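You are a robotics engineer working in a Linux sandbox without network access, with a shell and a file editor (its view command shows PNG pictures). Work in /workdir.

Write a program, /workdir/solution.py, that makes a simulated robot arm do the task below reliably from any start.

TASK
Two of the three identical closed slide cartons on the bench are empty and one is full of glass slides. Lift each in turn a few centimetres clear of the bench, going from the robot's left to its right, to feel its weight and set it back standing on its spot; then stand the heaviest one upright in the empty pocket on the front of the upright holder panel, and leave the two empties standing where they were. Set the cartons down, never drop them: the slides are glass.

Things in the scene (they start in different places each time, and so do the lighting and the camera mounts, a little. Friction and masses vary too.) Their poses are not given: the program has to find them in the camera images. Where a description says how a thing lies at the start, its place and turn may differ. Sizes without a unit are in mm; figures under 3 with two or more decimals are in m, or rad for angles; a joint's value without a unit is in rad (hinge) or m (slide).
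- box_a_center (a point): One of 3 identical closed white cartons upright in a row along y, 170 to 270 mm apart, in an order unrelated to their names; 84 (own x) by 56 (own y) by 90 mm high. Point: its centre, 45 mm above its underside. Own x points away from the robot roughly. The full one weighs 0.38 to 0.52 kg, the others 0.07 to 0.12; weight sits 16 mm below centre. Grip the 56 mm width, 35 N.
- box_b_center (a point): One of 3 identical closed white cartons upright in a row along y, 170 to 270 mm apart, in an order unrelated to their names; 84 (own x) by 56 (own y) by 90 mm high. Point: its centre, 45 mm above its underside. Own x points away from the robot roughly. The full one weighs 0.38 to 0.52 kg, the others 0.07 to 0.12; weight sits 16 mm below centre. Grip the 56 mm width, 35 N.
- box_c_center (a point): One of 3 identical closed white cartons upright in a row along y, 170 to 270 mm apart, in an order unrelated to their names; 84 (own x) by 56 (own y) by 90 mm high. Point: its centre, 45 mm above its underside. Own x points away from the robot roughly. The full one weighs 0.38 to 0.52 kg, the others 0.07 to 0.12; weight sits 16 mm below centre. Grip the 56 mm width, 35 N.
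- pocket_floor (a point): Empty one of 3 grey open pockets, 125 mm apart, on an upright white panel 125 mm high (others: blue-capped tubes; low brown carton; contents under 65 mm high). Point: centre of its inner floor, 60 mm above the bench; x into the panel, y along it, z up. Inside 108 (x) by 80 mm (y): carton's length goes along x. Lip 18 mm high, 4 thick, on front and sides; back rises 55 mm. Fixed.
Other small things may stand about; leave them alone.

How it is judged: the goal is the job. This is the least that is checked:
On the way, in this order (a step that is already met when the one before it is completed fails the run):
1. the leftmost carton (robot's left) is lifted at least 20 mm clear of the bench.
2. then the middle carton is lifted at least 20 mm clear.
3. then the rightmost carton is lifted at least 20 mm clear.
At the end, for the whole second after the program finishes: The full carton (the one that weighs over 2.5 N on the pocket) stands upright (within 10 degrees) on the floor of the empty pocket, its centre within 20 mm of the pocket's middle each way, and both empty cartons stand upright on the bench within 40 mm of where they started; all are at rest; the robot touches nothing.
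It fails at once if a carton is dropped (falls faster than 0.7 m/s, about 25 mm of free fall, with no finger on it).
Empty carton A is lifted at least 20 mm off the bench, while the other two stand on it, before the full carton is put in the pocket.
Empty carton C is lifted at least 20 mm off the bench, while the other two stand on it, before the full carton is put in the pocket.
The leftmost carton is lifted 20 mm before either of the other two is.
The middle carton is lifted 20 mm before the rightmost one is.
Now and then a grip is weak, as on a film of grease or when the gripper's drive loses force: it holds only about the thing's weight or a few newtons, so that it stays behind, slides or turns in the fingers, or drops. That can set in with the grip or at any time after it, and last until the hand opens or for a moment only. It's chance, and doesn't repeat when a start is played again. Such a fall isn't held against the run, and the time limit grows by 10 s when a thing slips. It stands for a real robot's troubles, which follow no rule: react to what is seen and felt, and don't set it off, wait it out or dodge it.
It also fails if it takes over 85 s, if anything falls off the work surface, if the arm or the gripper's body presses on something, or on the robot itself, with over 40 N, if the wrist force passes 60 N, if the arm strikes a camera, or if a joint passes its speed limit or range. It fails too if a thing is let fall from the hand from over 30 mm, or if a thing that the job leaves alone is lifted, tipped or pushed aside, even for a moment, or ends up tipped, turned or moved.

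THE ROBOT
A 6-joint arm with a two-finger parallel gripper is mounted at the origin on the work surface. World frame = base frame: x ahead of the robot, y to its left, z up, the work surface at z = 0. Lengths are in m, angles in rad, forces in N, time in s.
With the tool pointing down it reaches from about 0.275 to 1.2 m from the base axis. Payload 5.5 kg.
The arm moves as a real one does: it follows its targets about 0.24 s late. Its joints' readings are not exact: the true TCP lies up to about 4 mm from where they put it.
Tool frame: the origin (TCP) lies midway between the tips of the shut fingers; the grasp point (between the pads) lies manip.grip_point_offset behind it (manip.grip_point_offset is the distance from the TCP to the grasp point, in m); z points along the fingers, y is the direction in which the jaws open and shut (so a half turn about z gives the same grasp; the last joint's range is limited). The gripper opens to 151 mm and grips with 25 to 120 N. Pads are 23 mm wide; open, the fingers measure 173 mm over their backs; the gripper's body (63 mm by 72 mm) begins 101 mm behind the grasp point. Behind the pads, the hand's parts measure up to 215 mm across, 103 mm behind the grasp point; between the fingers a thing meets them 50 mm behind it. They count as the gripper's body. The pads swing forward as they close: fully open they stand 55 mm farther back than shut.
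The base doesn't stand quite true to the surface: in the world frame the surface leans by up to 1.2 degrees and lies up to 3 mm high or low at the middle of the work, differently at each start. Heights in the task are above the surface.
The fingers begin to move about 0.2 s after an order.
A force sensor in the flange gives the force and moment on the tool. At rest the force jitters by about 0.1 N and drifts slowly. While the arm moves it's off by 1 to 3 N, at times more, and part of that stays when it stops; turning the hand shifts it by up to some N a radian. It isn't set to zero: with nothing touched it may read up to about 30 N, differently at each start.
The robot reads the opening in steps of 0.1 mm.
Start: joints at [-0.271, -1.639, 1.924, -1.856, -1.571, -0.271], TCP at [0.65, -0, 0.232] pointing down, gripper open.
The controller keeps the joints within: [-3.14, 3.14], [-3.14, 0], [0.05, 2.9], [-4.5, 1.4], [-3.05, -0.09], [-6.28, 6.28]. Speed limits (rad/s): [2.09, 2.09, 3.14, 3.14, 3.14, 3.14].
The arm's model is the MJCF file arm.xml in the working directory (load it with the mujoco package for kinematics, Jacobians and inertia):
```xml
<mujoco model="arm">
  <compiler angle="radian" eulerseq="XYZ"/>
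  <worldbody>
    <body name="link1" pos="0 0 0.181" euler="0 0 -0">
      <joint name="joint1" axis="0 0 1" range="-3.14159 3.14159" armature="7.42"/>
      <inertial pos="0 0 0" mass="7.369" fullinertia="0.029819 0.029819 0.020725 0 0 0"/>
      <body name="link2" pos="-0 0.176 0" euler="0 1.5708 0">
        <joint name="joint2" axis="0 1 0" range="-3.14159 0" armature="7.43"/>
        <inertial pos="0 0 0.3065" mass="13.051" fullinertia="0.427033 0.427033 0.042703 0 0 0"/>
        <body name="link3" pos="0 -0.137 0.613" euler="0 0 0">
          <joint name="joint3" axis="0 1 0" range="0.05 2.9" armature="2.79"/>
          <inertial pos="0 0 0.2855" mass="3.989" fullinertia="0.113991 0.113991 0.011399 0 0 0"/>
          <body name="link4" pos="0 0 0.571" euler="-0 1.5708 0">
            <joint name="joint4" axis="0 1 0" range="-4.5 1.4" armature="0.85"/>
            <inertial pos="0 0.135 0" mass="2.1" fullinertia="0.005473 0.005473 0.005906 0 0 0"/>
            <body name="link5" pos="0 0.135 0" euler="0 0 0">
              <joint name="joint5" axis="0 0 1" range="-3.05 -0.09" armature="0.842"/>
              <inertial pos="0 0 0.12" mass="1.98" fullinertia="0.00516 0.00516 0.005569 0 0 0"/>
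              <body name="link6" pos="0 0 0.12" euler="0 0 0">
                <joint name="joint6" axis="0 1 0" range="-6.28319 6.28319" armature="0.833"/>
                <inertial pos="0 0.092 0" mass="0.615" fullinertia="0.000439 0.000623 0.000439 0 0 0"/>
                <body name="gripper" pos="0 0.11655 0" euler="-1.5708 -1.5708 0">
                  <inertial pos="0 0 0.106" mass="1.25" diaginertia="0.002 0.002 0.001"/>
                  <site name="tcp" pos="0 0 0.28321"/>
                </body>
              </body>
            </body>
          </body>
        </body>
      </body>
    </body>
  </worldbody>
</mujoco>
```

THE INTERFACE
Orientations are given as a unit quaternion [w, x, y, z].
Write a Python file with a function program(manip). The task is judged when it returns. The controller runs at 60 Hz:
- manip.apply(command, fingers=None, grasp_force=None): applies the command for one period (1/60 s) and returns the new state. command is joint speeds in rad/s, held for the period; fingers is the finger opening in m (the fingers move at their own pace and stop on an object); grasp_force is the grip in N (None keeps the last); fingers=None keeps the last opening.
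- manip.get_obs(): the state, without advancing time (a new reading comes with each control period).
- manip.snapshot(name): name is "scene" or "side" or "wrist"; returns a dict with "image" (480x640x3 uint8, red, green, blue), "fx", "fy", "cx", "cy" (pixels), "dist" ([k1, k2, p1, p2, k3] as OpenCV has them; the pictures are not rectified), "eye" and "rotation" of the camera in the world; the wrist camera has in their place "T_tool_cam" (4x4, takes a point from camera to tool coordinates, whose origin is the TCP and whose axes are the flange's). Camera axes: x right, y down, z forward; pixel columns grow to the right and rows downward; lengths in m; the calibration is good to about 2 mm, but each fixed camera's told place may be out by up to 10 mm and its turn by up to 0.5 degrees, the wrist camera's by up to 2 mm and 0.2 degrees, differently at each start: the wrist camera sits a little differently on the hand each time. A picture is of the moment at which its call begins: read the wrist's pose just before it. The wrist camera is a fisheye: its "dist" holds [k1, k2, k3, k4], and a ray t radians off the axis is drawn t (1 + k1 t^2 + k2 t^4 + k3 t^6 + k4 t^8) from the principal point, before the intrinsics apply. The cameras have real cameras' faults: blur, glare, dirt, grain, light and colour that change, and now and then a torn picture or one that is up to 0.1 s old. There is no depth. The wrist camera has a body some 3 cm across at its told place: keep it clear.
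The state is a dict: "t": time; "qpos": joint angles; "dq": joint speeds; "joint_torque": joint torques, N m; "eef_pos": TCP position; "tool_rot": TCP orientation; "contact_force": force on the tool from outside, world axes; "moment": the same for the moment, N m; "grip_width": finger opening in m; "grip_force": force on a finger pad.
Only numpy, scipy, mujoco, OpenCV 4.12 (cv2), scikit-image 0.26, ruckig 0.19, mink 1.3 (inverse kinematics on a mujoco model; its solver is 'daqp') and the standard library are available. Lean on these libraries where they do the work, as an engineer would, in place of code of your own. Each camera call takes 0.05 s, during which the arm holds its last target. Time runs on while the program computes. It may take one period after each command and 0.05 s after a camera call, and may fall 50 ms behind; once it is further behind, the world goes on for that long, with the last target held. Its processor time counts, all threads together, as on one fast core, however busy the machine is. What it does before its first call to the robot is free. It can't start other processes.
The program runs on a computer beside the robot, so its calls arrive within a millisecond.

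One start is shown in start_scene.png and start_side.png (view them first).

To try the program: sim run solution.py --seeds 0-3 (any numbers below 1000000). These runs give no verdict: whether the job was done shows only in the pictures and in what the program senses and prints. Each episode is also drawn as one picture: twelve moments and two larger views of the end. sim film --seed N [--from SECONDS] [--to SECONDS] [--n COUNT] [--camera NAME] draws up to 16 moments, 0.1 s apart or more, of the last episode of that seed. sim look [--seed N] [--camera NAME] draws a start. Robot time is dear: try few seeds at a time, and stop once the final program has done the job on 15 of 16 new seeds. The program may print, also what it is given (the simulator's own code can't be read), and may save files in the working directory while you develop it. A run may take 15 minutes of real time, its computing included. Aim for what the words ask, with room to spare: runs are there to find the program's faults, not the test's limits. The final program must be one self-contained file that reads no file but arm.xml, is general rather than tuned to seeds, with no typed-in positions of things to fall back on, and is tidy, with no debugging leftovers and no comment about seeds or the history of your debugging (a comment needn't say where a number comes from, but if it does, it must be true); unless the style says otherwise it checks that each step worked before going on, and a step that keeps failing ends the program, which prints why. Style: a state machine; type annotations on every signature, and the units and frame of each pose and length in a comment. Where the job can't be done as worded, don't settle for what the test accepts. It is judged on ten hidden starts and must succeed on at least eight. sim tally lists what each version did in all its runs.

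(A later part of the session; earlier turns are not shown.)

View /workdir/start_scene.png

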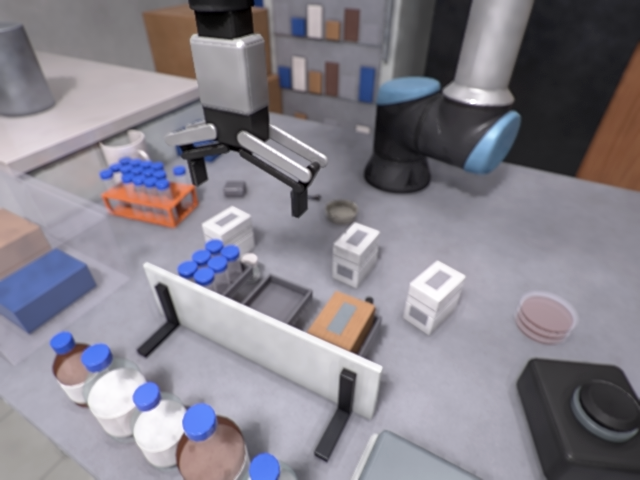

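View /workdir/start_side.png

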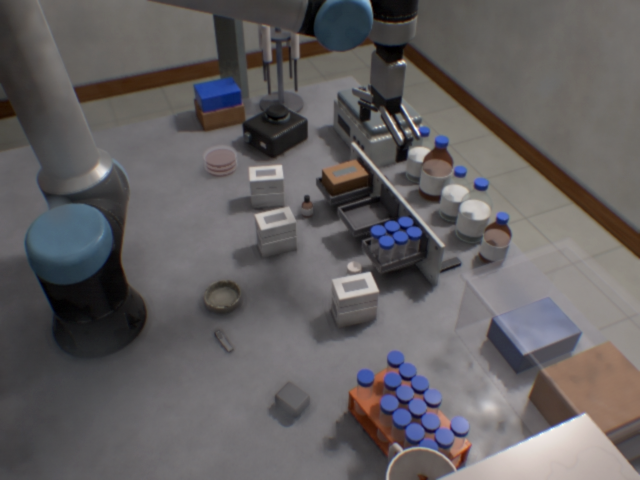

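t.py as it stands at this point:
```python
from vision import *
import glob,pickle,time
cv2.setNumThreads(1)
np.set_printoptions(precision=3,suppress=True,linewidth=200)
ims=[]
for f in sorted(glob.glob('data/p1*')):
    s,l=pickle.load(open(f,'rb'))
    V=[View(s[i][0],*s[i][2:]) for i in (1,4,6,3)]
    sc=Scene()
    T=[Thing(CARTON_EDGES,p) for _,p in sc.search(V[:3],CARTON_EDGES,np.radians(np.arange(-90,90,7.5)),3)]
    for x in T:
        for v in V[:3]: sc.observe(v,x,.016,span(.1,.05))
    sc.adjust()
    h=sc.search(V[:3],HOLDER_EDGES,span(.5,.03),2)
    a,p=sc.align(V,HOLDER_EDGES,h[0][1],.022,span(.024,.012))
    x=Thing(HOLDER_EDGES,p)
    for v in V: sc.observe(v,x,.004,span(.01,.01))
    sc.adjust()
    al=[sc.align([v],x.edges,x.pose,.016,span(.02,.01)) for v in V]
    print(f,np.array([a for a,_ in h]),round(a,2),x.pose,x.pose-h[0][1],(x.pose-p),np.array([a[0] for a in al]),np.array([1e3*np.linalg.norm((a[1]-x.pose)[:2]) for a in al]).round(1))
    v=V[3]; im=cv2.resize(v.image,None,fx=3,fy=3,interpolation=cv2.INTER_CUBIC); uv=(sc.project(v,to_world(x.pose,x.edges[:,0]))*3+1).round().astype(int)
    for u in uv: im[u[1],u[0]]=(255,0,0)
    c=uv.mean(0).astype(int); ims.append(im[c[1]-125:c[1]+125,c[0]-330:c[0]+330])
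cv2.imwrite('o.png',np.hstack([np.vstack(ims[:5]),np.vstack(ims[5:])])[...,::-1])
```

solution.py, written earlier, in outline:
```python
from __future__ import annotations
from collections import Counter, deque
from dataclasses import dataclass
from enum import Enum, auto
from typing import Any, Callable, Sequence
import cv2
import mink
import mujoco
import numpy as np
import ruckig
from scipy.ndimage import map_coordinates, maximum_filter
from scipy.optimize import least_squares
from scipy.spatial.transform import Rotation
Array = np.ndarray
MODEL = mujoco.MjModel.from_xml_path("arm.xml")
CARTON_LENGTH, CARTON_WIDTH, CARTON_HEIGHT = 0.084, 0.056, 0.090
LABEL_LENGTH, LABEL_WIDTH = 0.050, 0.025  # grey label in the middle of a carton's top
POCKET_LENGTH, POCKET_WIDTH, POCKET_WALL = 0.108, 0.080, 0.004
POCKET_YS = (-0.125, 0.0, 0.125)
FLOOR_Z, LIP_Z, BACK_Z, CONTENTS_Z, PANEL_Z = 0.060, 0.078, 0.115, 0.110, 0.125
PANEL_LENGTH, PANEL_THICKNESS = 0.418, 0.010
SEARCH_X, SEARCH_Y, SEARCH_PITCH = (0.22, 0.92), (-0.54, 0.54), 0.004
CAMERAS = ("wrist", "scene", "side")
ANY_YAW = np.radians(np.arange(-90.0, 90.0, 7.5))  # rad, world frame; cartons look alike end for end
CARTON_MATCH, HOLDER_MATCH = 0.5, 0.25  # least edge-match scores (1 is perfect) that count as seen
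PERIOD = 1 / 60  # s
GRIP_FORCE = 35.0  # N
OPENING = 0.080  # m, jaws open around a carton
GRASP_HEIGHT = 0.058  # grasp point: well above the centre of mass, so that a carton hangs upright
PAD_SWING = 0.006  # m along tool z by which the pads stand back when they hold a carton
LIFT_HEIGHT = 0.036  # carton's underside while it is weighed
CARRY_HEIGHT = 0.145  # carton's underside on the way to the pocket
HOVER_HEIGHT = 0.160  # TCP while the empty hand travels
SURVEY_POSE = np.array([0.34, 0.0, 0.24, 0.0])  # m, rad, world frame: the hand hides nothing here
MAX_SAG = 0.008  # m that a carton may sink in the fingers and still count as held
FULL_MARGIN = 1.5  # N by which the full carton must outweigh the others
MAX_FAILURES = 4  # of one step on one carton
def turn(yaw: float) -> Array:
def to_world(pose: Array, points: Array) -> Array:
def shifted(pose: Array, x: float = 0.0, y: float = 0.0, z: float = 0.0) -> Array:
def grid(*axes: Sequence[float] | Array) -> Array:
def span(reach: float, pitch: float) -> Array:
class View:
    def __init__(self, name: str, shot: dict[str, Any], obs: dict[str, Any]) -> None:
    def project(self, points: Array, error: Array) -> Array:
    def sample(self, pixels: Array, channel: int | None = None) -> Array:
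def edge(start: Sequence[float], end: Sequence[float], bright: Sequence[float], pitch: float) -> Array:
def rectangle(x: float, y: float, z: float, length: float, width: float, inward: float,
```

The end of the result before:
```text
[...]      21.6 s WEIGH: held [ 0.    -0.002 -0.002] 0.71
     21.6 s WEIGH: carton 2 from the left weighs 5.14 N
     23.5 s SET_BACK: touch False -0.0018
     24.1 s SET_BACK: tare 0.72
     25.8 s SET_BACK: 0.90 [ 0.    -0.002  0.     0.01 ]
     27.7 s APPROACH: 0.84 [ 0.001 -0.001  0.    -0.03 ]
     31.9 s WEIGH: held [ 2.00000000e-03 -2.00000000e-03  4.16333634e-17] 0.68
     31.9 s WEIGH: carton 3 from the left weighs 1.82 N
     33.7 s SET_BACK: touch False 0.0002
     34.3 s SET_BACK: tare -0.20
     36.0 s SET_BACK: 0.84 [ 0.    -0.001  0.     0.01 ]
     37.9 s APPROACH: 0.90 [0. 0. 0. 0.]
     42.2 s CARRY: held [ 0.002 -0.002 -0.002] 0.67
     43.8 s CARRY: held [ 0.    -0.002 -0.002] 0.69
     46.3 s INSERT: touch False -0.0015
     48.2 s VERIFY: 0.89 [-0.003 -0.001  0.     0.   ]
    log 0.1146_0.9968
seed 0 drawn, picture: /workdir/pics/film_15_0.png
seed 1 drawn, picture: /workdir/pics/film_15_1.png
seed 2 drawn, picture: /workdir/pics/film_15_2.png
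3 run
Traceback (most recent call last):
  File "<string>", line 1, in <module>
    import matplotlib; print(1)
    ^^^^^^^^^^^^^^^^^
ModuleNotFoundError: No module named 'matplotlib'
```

View /workdir/pics/film_15_1.png

```bash
cd /workdir; cat > lg.py <<'E'
import pickle,sys,glob,numpy as np
S,L,M=pickle.load(open(glob.glob(f'data/r_{sys.argv[1]}*')[0],'rb'))
for o in [o for o in L if float(sys.argv[2])<o['t']<float(sys.argv[3])][::int(sys.argv[4])]:
    print('%.2f %-8s cmd %.4f z %.4f F'%(o['t'],o['state'],o['cmd'][2],o['eef_pos'][2]),o['contact_force'].round(1),o['moment'].round(2),'%.4f %.1f'%(o['grip_width'],o['grip_force']))
E
python lg.py 0.1210 8.3 14.3 5; echo; python lg.py 0.1210 23.9 25.1 2
cat > t.py <<'E'
from solution import *
import glob,pickle
rows=[]
for k in ('0.1210','0.1364'):
    S,L,M=pickle.load(open(glob.glob(f'data/r_{k}*')[0],'rb'))
    for sel in ([s for s in S if s[1]=='APPROACH'][:3]+[s for s in S if s[1]=='WEIGH'][:3],[s for s in S if s[1]=='CARRY'][3:]+S[-3:]):
        r=[]
        for n,st,sh,o in sel:
            v=View(n,sh,o); c=v.project(o['eef_pos']-[0,0,.02],M['errors'][n])
            r.append(cv2.resize(cv2.getRectSubPix(v.image,(150,150),tuple(c)),None,fx=2,fy=2,interpolation=cv2.INTER_CUBIC))
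        rows.append(np.hstack(r))
cv2.imwrite('o.png',np.vstack(rows)[...,::-1])
E
python t.py
```

View /workdir/o.png

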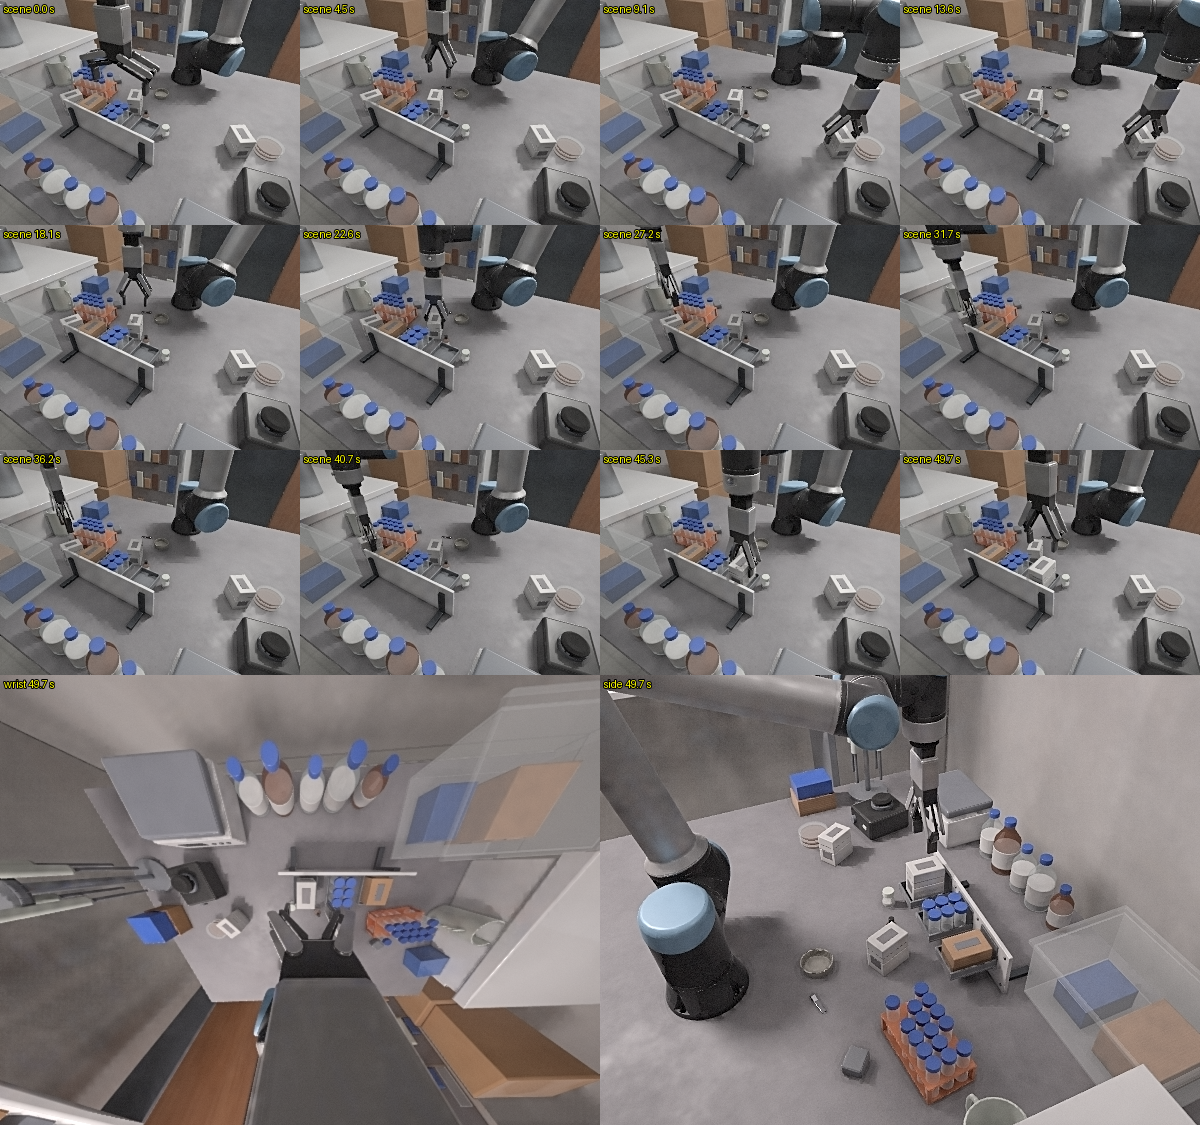

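```text
8.32 GRASP    cmd 0.0393 z 0.0459 F [ 10.9   7.4 -18.4] [ 0.17 -0.22  0.01] 0.0800 0.0
8.40 GRASP    cmd 0.0393 z 0.0429 F [ 10.8   7.4 -18.1] [ 0.18 -0.21  0.01] 0.0800 0.0
8.48 GRASP    cmd 0.0393 z 0.0412 F [ 11.3   7.3 -18.1] [ 0.16 -0.24  0.01] 0.0800 0.0
8.57 GRASP    cmd 0.0393 z 0.0403 F [ 11.5   7.7 -18.3] [ 0.17 -0.23  0.  ] 0.0800 0.0
8.65 GRASP    cmd 0.0393 z 0.0398 F [ 11.2   7.1 -18.5] [ 0.17 -0.22  0.02] 0.0800 0.0
8.73 GRASP    cmd 0.0393 z 0.0396 F [ 11.4   7.6 -18.1] [ 0.16 -0.23  0.01] 0.0800 0.0
8.82 GRASP    cmd 0.0393 z 0.0395 F [ 11.    7.7 -18.5] [ 0.17 -0.23  0.02] 0.0800 0.0
8.90 GRASP    cmd 0.0393 z 0.0394 F [ 11.1   7.6 -18.4] [ 0.16 -0.23  0.  ] 0.0800 0.0
8.98 GRASP    cmd 0.0393 z 0.0394 F [ 11.    7.4 -18. ] [ 0.17 -0.21  0.01] 0.0800 0.0
9.07 GRASP    cmd 0.0393 z 0.0393 F [ 11.1   7.4 -18.4] [ 0.17 -0.22  0.01] 0.0800 0.0
9.15 GRASP    cmd 0.0393 z 0.0393 F [ 11.2   7.4 -18.3] [ 0.16 -0.24  0.  ] 0.0785 0.0
9.23 GRASP    cmd 0.0393 z 0.0393 F [ 11.1   7.5 -18.3] [ 0.18 -0.24  0.02] 0.0657 0.0
9.32 GRASP    cmd 0.0393 z 0.0396 F [ 12.8   8.4 -16.2] [ 0.36 -0.58  0.02] 0.0552 36.6
9.40 GRASP    cmd 0.0393 z 0.0396 F [ 11.4   7.3 -15.2] [ 0.13 -0.29  0.01] 0.0552 36.9
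9.48 WEIGH    cmd 0.0395 z 0.0396 F [ 11.3   7.3 -15.2] [ 0.12 -0.29  0.01] 0.0552 36.9
9.57 WEIGH    cmd 0.0431 z 0.0396 F [ 11.7   7.5 -17.4] [ 0.2  -0.44 -0.  ] 0.0552 36.8
9.65 WEIGH    cmd 0.0510 z 0.0402 F [ 11.2   6.8 -19.5] [ 0.17 -0.21  0.02] 0.0552 36.7
9.73 WEIGH    cmd 0.0593 z 0.0431 F [ 11.4   7.3 -20.2] [ 0.16 -0.22  0.  ] 0.0552 36.7
9.82 WEIGH    cmd 0.0676 z 0.0482 F [ 11.7   7.6 -20. ] [ 0.18 -0.23  0.02] 0.0552 36.7
9.90 WEIGH    cmd 0.0740 z 0.0547 F [ 10.4   7.9 -19.7] [ 0.18 -0.22  0.02] 0.0552 36.7
9.98 WEIGH    cmd 0.0753 z 0.0616 F [ 10.3   7.9 -19.7] [ 0.14 -0.23  0.01] 0.0552 36.7
10.07 WEIGH    cmd 0.0753 z 0.0673 F [ 11.5   8.1 -19.3] [ 0.17 -0.22  0.  ] 0.0552 36.7
10.15 WEIGH    cmd 0.0753 z 0.0709 F [ 11.7   8.3 -19.2] [ 0.17 -0.25  0.01] 0.0552 36.7
10.23 WEIGH    cmd 0.0753 z 0.0729 F [ 10.9   7.5 -19.4] [ 0.16 -0.23 -0.  ] 0.0552 36.7
10.32 WEIGH    cmd 0.0753 z 0.0740 F [ 11.3   6.9 -19.3] [ 0.15 -0.22  0.  ] 0.0552 36.7
10.40 WEIGH    cmd 0.0753 z 0.0746 F [ 11.1   7.6 -19.3] [ 0.17 -0.23  0.01] 0.0552 36.7
10.48 WEIGH    cmd 0.0753 z 0.0749 F [ 11.5   7.7 -19.4] [ 0.16 -0.24  0.01] 0.0552 36.7
10.57 WEIGH    cmd 0.0753 z 0.0751 F [ 11.1   7.5 -19.5] [ 0.17 -0.21  0.01] 0.0552 36.7
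10.65 WEIGH    cmd 0.0753 z 0.0752 F [ 11.4   7.7 -19.2] [ 0.17 -0.23  0.01] 0.0552 36.7
10.73 WEIGH    cmd 0.0753 z 0.0752 F [ 11.2   7.5 -19.6] [ 0.16 -0.22  0.01] 0.0552 36.7
10.97 SET_BACK cmd 0.0753 z 0.0753 F [ 11.2   7.7 -19.2] [ 0.18 -0.22  0.02] 0.0552 36.7
11.05 SET_BACK cmd 0.0727 z 0.0752 F [ 11.3   7.7 -19.2] [ 0.17 -0.23 -0.  ] 0.0552 36.7
11.13 SET_BACK cmd 0.0665 z 0.0747 F [ 11.    7.1 -18.8] [ 0.16 -0.21  0.02] 0.0552 36.7
11.22 SET_BACK cmd 0.0598 z 0.0724 F [ 10.3   7.9 -19.9] [ 0.16 -0.22  0.  ] 0.0552 36.7
11.30 SET_BACK cmd 0.0531 z 0.0684 F [ 10.4   7.  -18.3] [ 0.17 -0.21  0.02] 0.0552 36.7
11.38 SET_BACK cmd 0.0476 z 0.0633 F [ 10.8   7.4 -18.6] [ 0.18 -0.22  0.01] 0.0552 36.7
11.47 SET_BACK cmd 0.0463 z 0.0576 F [ 10.9   7.2 -20.4] [ 0.16 -0.22  0.  ] 0.0552 36.7
11.55 SET_BACK cmd 0.0463 z 0.0529 F [ 11.2   7.8 -19.5] [ 0.19 -0.23  0.01] 0.0552 36.7
11.63 SET_BACK cmd 0.0463 z 0.0499 F [ 10.8   7.2 -18.3] [ 0.17 -0.22  0.  ] 0.0552 36.7
11.72 SET_BACK cmd 0.0461 z 0.0482 F [ 11.5   7.3 -19. ] [ 0.19 -0.25  0.01] 0.0552 36.7
11.80 SET_BACK cmd 0.0451 z 0.0473 F [ 11.6   7.6 -18.8] [ 0.17 -0.24  0.01] 0.0552 36.7
11.88 SET_BACK cmd 0.0441 z 0.0465 F [ 11.4   7.2 -19.2] [ 0.16 -0.25  0.  ] 0.0552 36.7
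11.97 SET_BACK cmd 0.0431 z 0.0456 F [ 11.7   7.6 -19.3] [ 0.17 -0.24  0.  ] 0.0552 36.7
12.05 SET_BACK cmd 0.0421 z 0.0447 F [ 11.2   7.4 -19.5] [ 0.17 -0.23  0.  ] 0.0552 36.9
12.13 SET_BACK cmd 0.0411 z 0.0438 F [ 11.4   7.4 -19.2] [ 0.17 -0.23  0.01] 0.0559 7.3
12.22 SET_BACK cmd 0.0401 z 0.0428 F [ 11.1   8.  -17.8] [ 0.32 -0.26  0.01] 0.0559 5.5
12.30 SET_BACK cmd 0.0391 z 0.0419 F [ 10.5   7.8 -17.9] [ 0.1  -0.13  0.02] 0.0559 5.4
12.38 SET_BACK cmd 0.0381 z 0.0409 F [ 10.4   7.8 -17.3] [ 0.09 -0.14  0.02] 0.0559 5.4
12.47 SET_BACK cmd 0.0371 z 0.0399 F [ 10.7   7.9 -17.5] [ 0.1  -0.16  0.01] 0.0559 5.4
12.55 SET_BACK cmd 0.0361 z 0.0389 F [ 11.2   7.7 -17.3] [ 0.1  -0.18  0.01] 0.0559 5.4
12.63 SET_BACK cmd 0.0351 z 0.0379 F [ 10.8   7.7 -17.2] [ 0.11 -0.15  0.01] 0.0559 5.4
12.72 SET_BACK cmd 0.0341 z 0.0369 F [ 10.9   7.4 -17.9] [ 0.11 -0.16  0.02] 0.0559 5.4
12.80 SET_BACK cmd 0.0331 z 0.0359 F [ 11.3   8.  -17.6] [ 0.11 -0.17  0.01] 0.0559 5.4
12.88 SET_BACK cmd 0.0321 z 0.0349 F [ 11.    7.5 -17.3] [ 0.11 -0.16  0.01] 0.0559 5.4
12.97 SET_BACK cmd 0.0311 z 0.0339 F [ 11.4   6.8 -17. ] [ 0.1  -0.17 -0.  ] 0.0559 5.4
13.05 SET_BACK cmd 0.0301 z 0.0329 F [ 11.4   7.  -17.4] [ 0.1  -0.19  0.  ] 0.0559 5.4
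13.13 SET_BACK cmd 0.0291 z 0.0319 F [ 11.    7.3 -17.1] [ 0.1  -0.17  0.01] 0.0559 5.5
13.22 SET_BACK cmd 0.0281 z 0.0309 F [ 11.    7.1 -17.3] [ 0.08 -0.17  0.01] 0.0559 5.8
13.30 SET_BACK cmd 0.0271 z 0.0299 F [ 11.    6.6 -18.1] [ 0.08 -0.16  0.02] 0.0559 5.8
13.38 SET_BACK cmd 0.0261 z 0.0289 F [ 10.7   7.2 -17.8] [ 0.09 -0.14  0.02] 0.0559 5.8
13.47 SET_BACK cmd 0.0251 z 0.0279 F [ 10.    7.7 -17.5] [ 0.1  -0.14  0.01] 0.0559 5.8
13.55 SET_BACK cmd 0.0243 z 0.0269 F [ 10.5   7.9 -17.6] [ 0.1  -0.15  0.01] 0.0559 5.8
13.63 SET_BACK cmd 0.0243 z 0.0260 F [ 10.8   7.  -17.9] [ 0.11 -0.2  -0.  ] 0.0559 5.8
13.72 SET_BACK cmd 0.0243 z 0.0253 F [ 10.9   7.3 -18. ] [ 0.13 -0.2   0.01] 0.0559 5.8
13.80 SET_BACK cmd 0.0243 z 0.0249 F [ 11.2   7.2 -18.1] [ 0.17 -0.24  0.01] 0.0573 0.0
13.88 SET_BACK cmd 0.0243 z 0.0246 F [ 11.2   7.5 -18.2] [ 0.18 -0.23  0.01] 0.0701 0.0
13.97 SET_BACK cmd 0.0243 z 0.0245 F [ 10.9   7.5 -17.9] [ 0.17 -0.22  0.02] 0.0798 0.0
14.05 SET_BACK cmd 0.0243 z 0.0244 F [ 10.9   7.9 -18.2] [ 0.18 -0.22  0.01] 0.0800 0.0
14.13 SET_BACK cmd 0.0243 z 0.0244 F [ 11.1   7.8 -18.1] [ 0.18 -0.22  0.  ] 0.0800 0.0
14.22 SET_BACK cmd 0.0244 z 0.0243 F [ 11.    7.6 -18. ] [ 0.16 -0.22  0.01] 0.0800 0.0

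23.92 SET_BACK cmd 0.0416 z 0.0439 F [  4.2  11.  -22.6] [ 0.22 -0.13 -0.03] 0.0552 37.3
23.95 SET_BACK cmd 0.0412 z 0.0436 F [  4.6  11.3 -22.7] [ 0.22 -0.13 -0.04] 0.0552 37.3
23.98 SET_BACK cmd 0.0408 z 0.0432 F [  4.2  11.2 -22.4] [ 0.22 -0.13 -0.03] 0.0552 37.3
24.02 SET_BACK cmd 0.0404 z 0.0428 F [  4.   11.5 -22.9] [ 0.22 -0.12 -0.04] 0.0552 37.3
24.05 SET_BACK cmd 0.0400 z 0.0424 F [  4.3  11.6 -23.1] [ 0.22 -0.14 -0.04] 0.0552 37.3
24.08 SET_BACK cmd 0.0396 z 0.0420 F [  4.5  11.1 -23. ] [ 0.21 -0.13 -0.03] 0.0552 37.3
24.12 SET_BACK cmd 0.0392 z 0.0416 F [  4.5  11.5 -22.5] [ 0.23 -0.13 -0.03] 0.0552 37.3
24.15 SET_BACK cmd 0.0388 z 0.0413 F [  4.5  11.4 -22.2] [ 0.24 -0.15 -0.03] 0.0552 37.3
24.18 SET_BACK cmd 0.0384 z 0.0409 F [  4.4  11.1 -22.2] [ 0.23 -0.14 -0.04] 0.0552 37.3
24.22 SET_BACK cmd 0.0380 z 0.0405 F [  4.8  11.3 -21.9] [ 0.22 -0.15 -0.03] 0.0552 37.3
24.25 SET_BACK cmd 0.0376 z 0.0401 F [  5.   11.3 -22. ] [ 0.23 -0.14 -0.04] 0.0552 37.3
24.28 SET_BACK cmd 0.0372 z 0.0397 F [  4.9  11.3 -22.1] [ 0.22 -0.13 -0.03] 0.0552 37.3
24.32 SET_BACK cmd 0.0368 z 0.0393 F [  4.2  10.9 -22. ] [ 0.21 -0.12 -0.03] 0.0552 37.3
24.35 SET_BACK cmd 0.0364 z 0.0389 F [  4.7  10.8 -21.9] [ 0.21 -0.14 -0.03] 0.0552 37.3
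24.38 SET_BACK cmd 0.0360 z 0.0385 F [-1.2 10.5 -6.6] [0.55 1.78 0.01] 0.0552 38.9
24.42 SET_BACK cmd 0.0356 z 0.0384 F [-1.2 12.3 -1.9] [1.33 2.   0.05] 0.0552 39.1
24.45 SET_BACK cmd 0.0384 z 0.0383 F [-3.3 12.7  4.3] [1.68 2.71 0.07] 0.0552 39.6
24.48 SET_BACK cmd 0.0384 z 0.0383 F [-3.1 13.4  4.7] [1.81 2.71 0.08] 0.0552 39.8
24.52 SET_BACK cmd 0.0384 z 0.0384 F [-2.8 13.4  2.4] [1.71 2.53 0.07] 0.0552 39.6
24.55 SET_BACK cmd 0.0384 z 0.0384 F [-0.6 13.  -2. ] [1.43 1.8  0.06] 0.0552 39.2
24.58 SET_BACK cmd 0.0384 z 0.0384 F [ 1.8 12.5 -6.4] [1.05 0.88 0.03] 0.0552 38.7
24.62 SET_BACK cmd 0.0384 z 0.0384 F [  3.7  12.3 -10.4] [0.73 0.08 0.  ] 0.0552 38.4
24.65 SET_BACK cmd 0.0384 z 0.0385 F [  4.9  11.6 -13.3] [ 0.47 -0.54 -0.01] 0.0552 38.1
24.68 SET_BACK cmd 0.0384 z 0.0385 F [  5.8  11.4 -15.4] [ 0.27 -0.84 -0.05] 0.0552 37.9
24.72 SET_BACK cmd 0.0384 z 0.0385 F [  5.3  11.  -16.2] [ 0.19 -0.76 -0.04] 0.0552 37.8
24.75 SET_BACK cmd 0.0384 z 0.0384 F [  3.   11.3 -18.4] [ 0.21 -0.06 -0.02] 0.0590 0.0
24.78 SET_BACK cmd 0.0384 z 0.0383 F [  3.2  11.7 -18.2] [ 0.23 -0.08 -0.03] 0.0642 0.0
24.82 SET_BACK cmd 0.0384 z 0.0383 F [  3.4  11.6 -18.2] [ 0.22 -0.1  -0.02] 0.0695 0.0
24.85 SET_BACK cmd 0.0384 z 0.0383 F [  3.6  11.5 -18.1] [ 0.23 -0.1  -0.03] 0.0749 0.0
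24.88 SET_BACK cmd 0.0384 z 0.0383 F [  3.8  11.7 -17.9] [ 0.23 -0.12 -0.03] 0.0793 0.0
24.92 SET_BACK cmd 0.0384 z 0.0383 F [  3.7  11.6 -18.3] [ 0.22 -0.12 -0.02] 0.0799 0.0
24.95 SET_BACK cmd 0.0384 z 0.0383 F [  3.9  11.5 -18.4] [ 0.22 -0.11 -0.01] 0.0800 0.0
24.98 SET_BACK cmd 0.0384 z 0.0384 F [  3.7  11.6 -18.2] [ 0.22 -0.1  -0.02] 0.0800 0.0
25.02 SET_BACK cmd 0.0384 z 0.0384 F [  3.7  11.8 -18.1] [ 0.22 -0.11 -0.02] 0.0800 0.0
25.05 SET_BACK cmd 0.0384 z 0.0384 F [  3.9  11.5 -18.3] [ 0.22 -0.11 -0.01] 0.0800 0.0
25.08 SET_BACK cmd 0.0384 z 0.0384 F [  3.7  11.7 -18.5] [ 0.22 -0.11 -0.04] 0.0800 0.0
```

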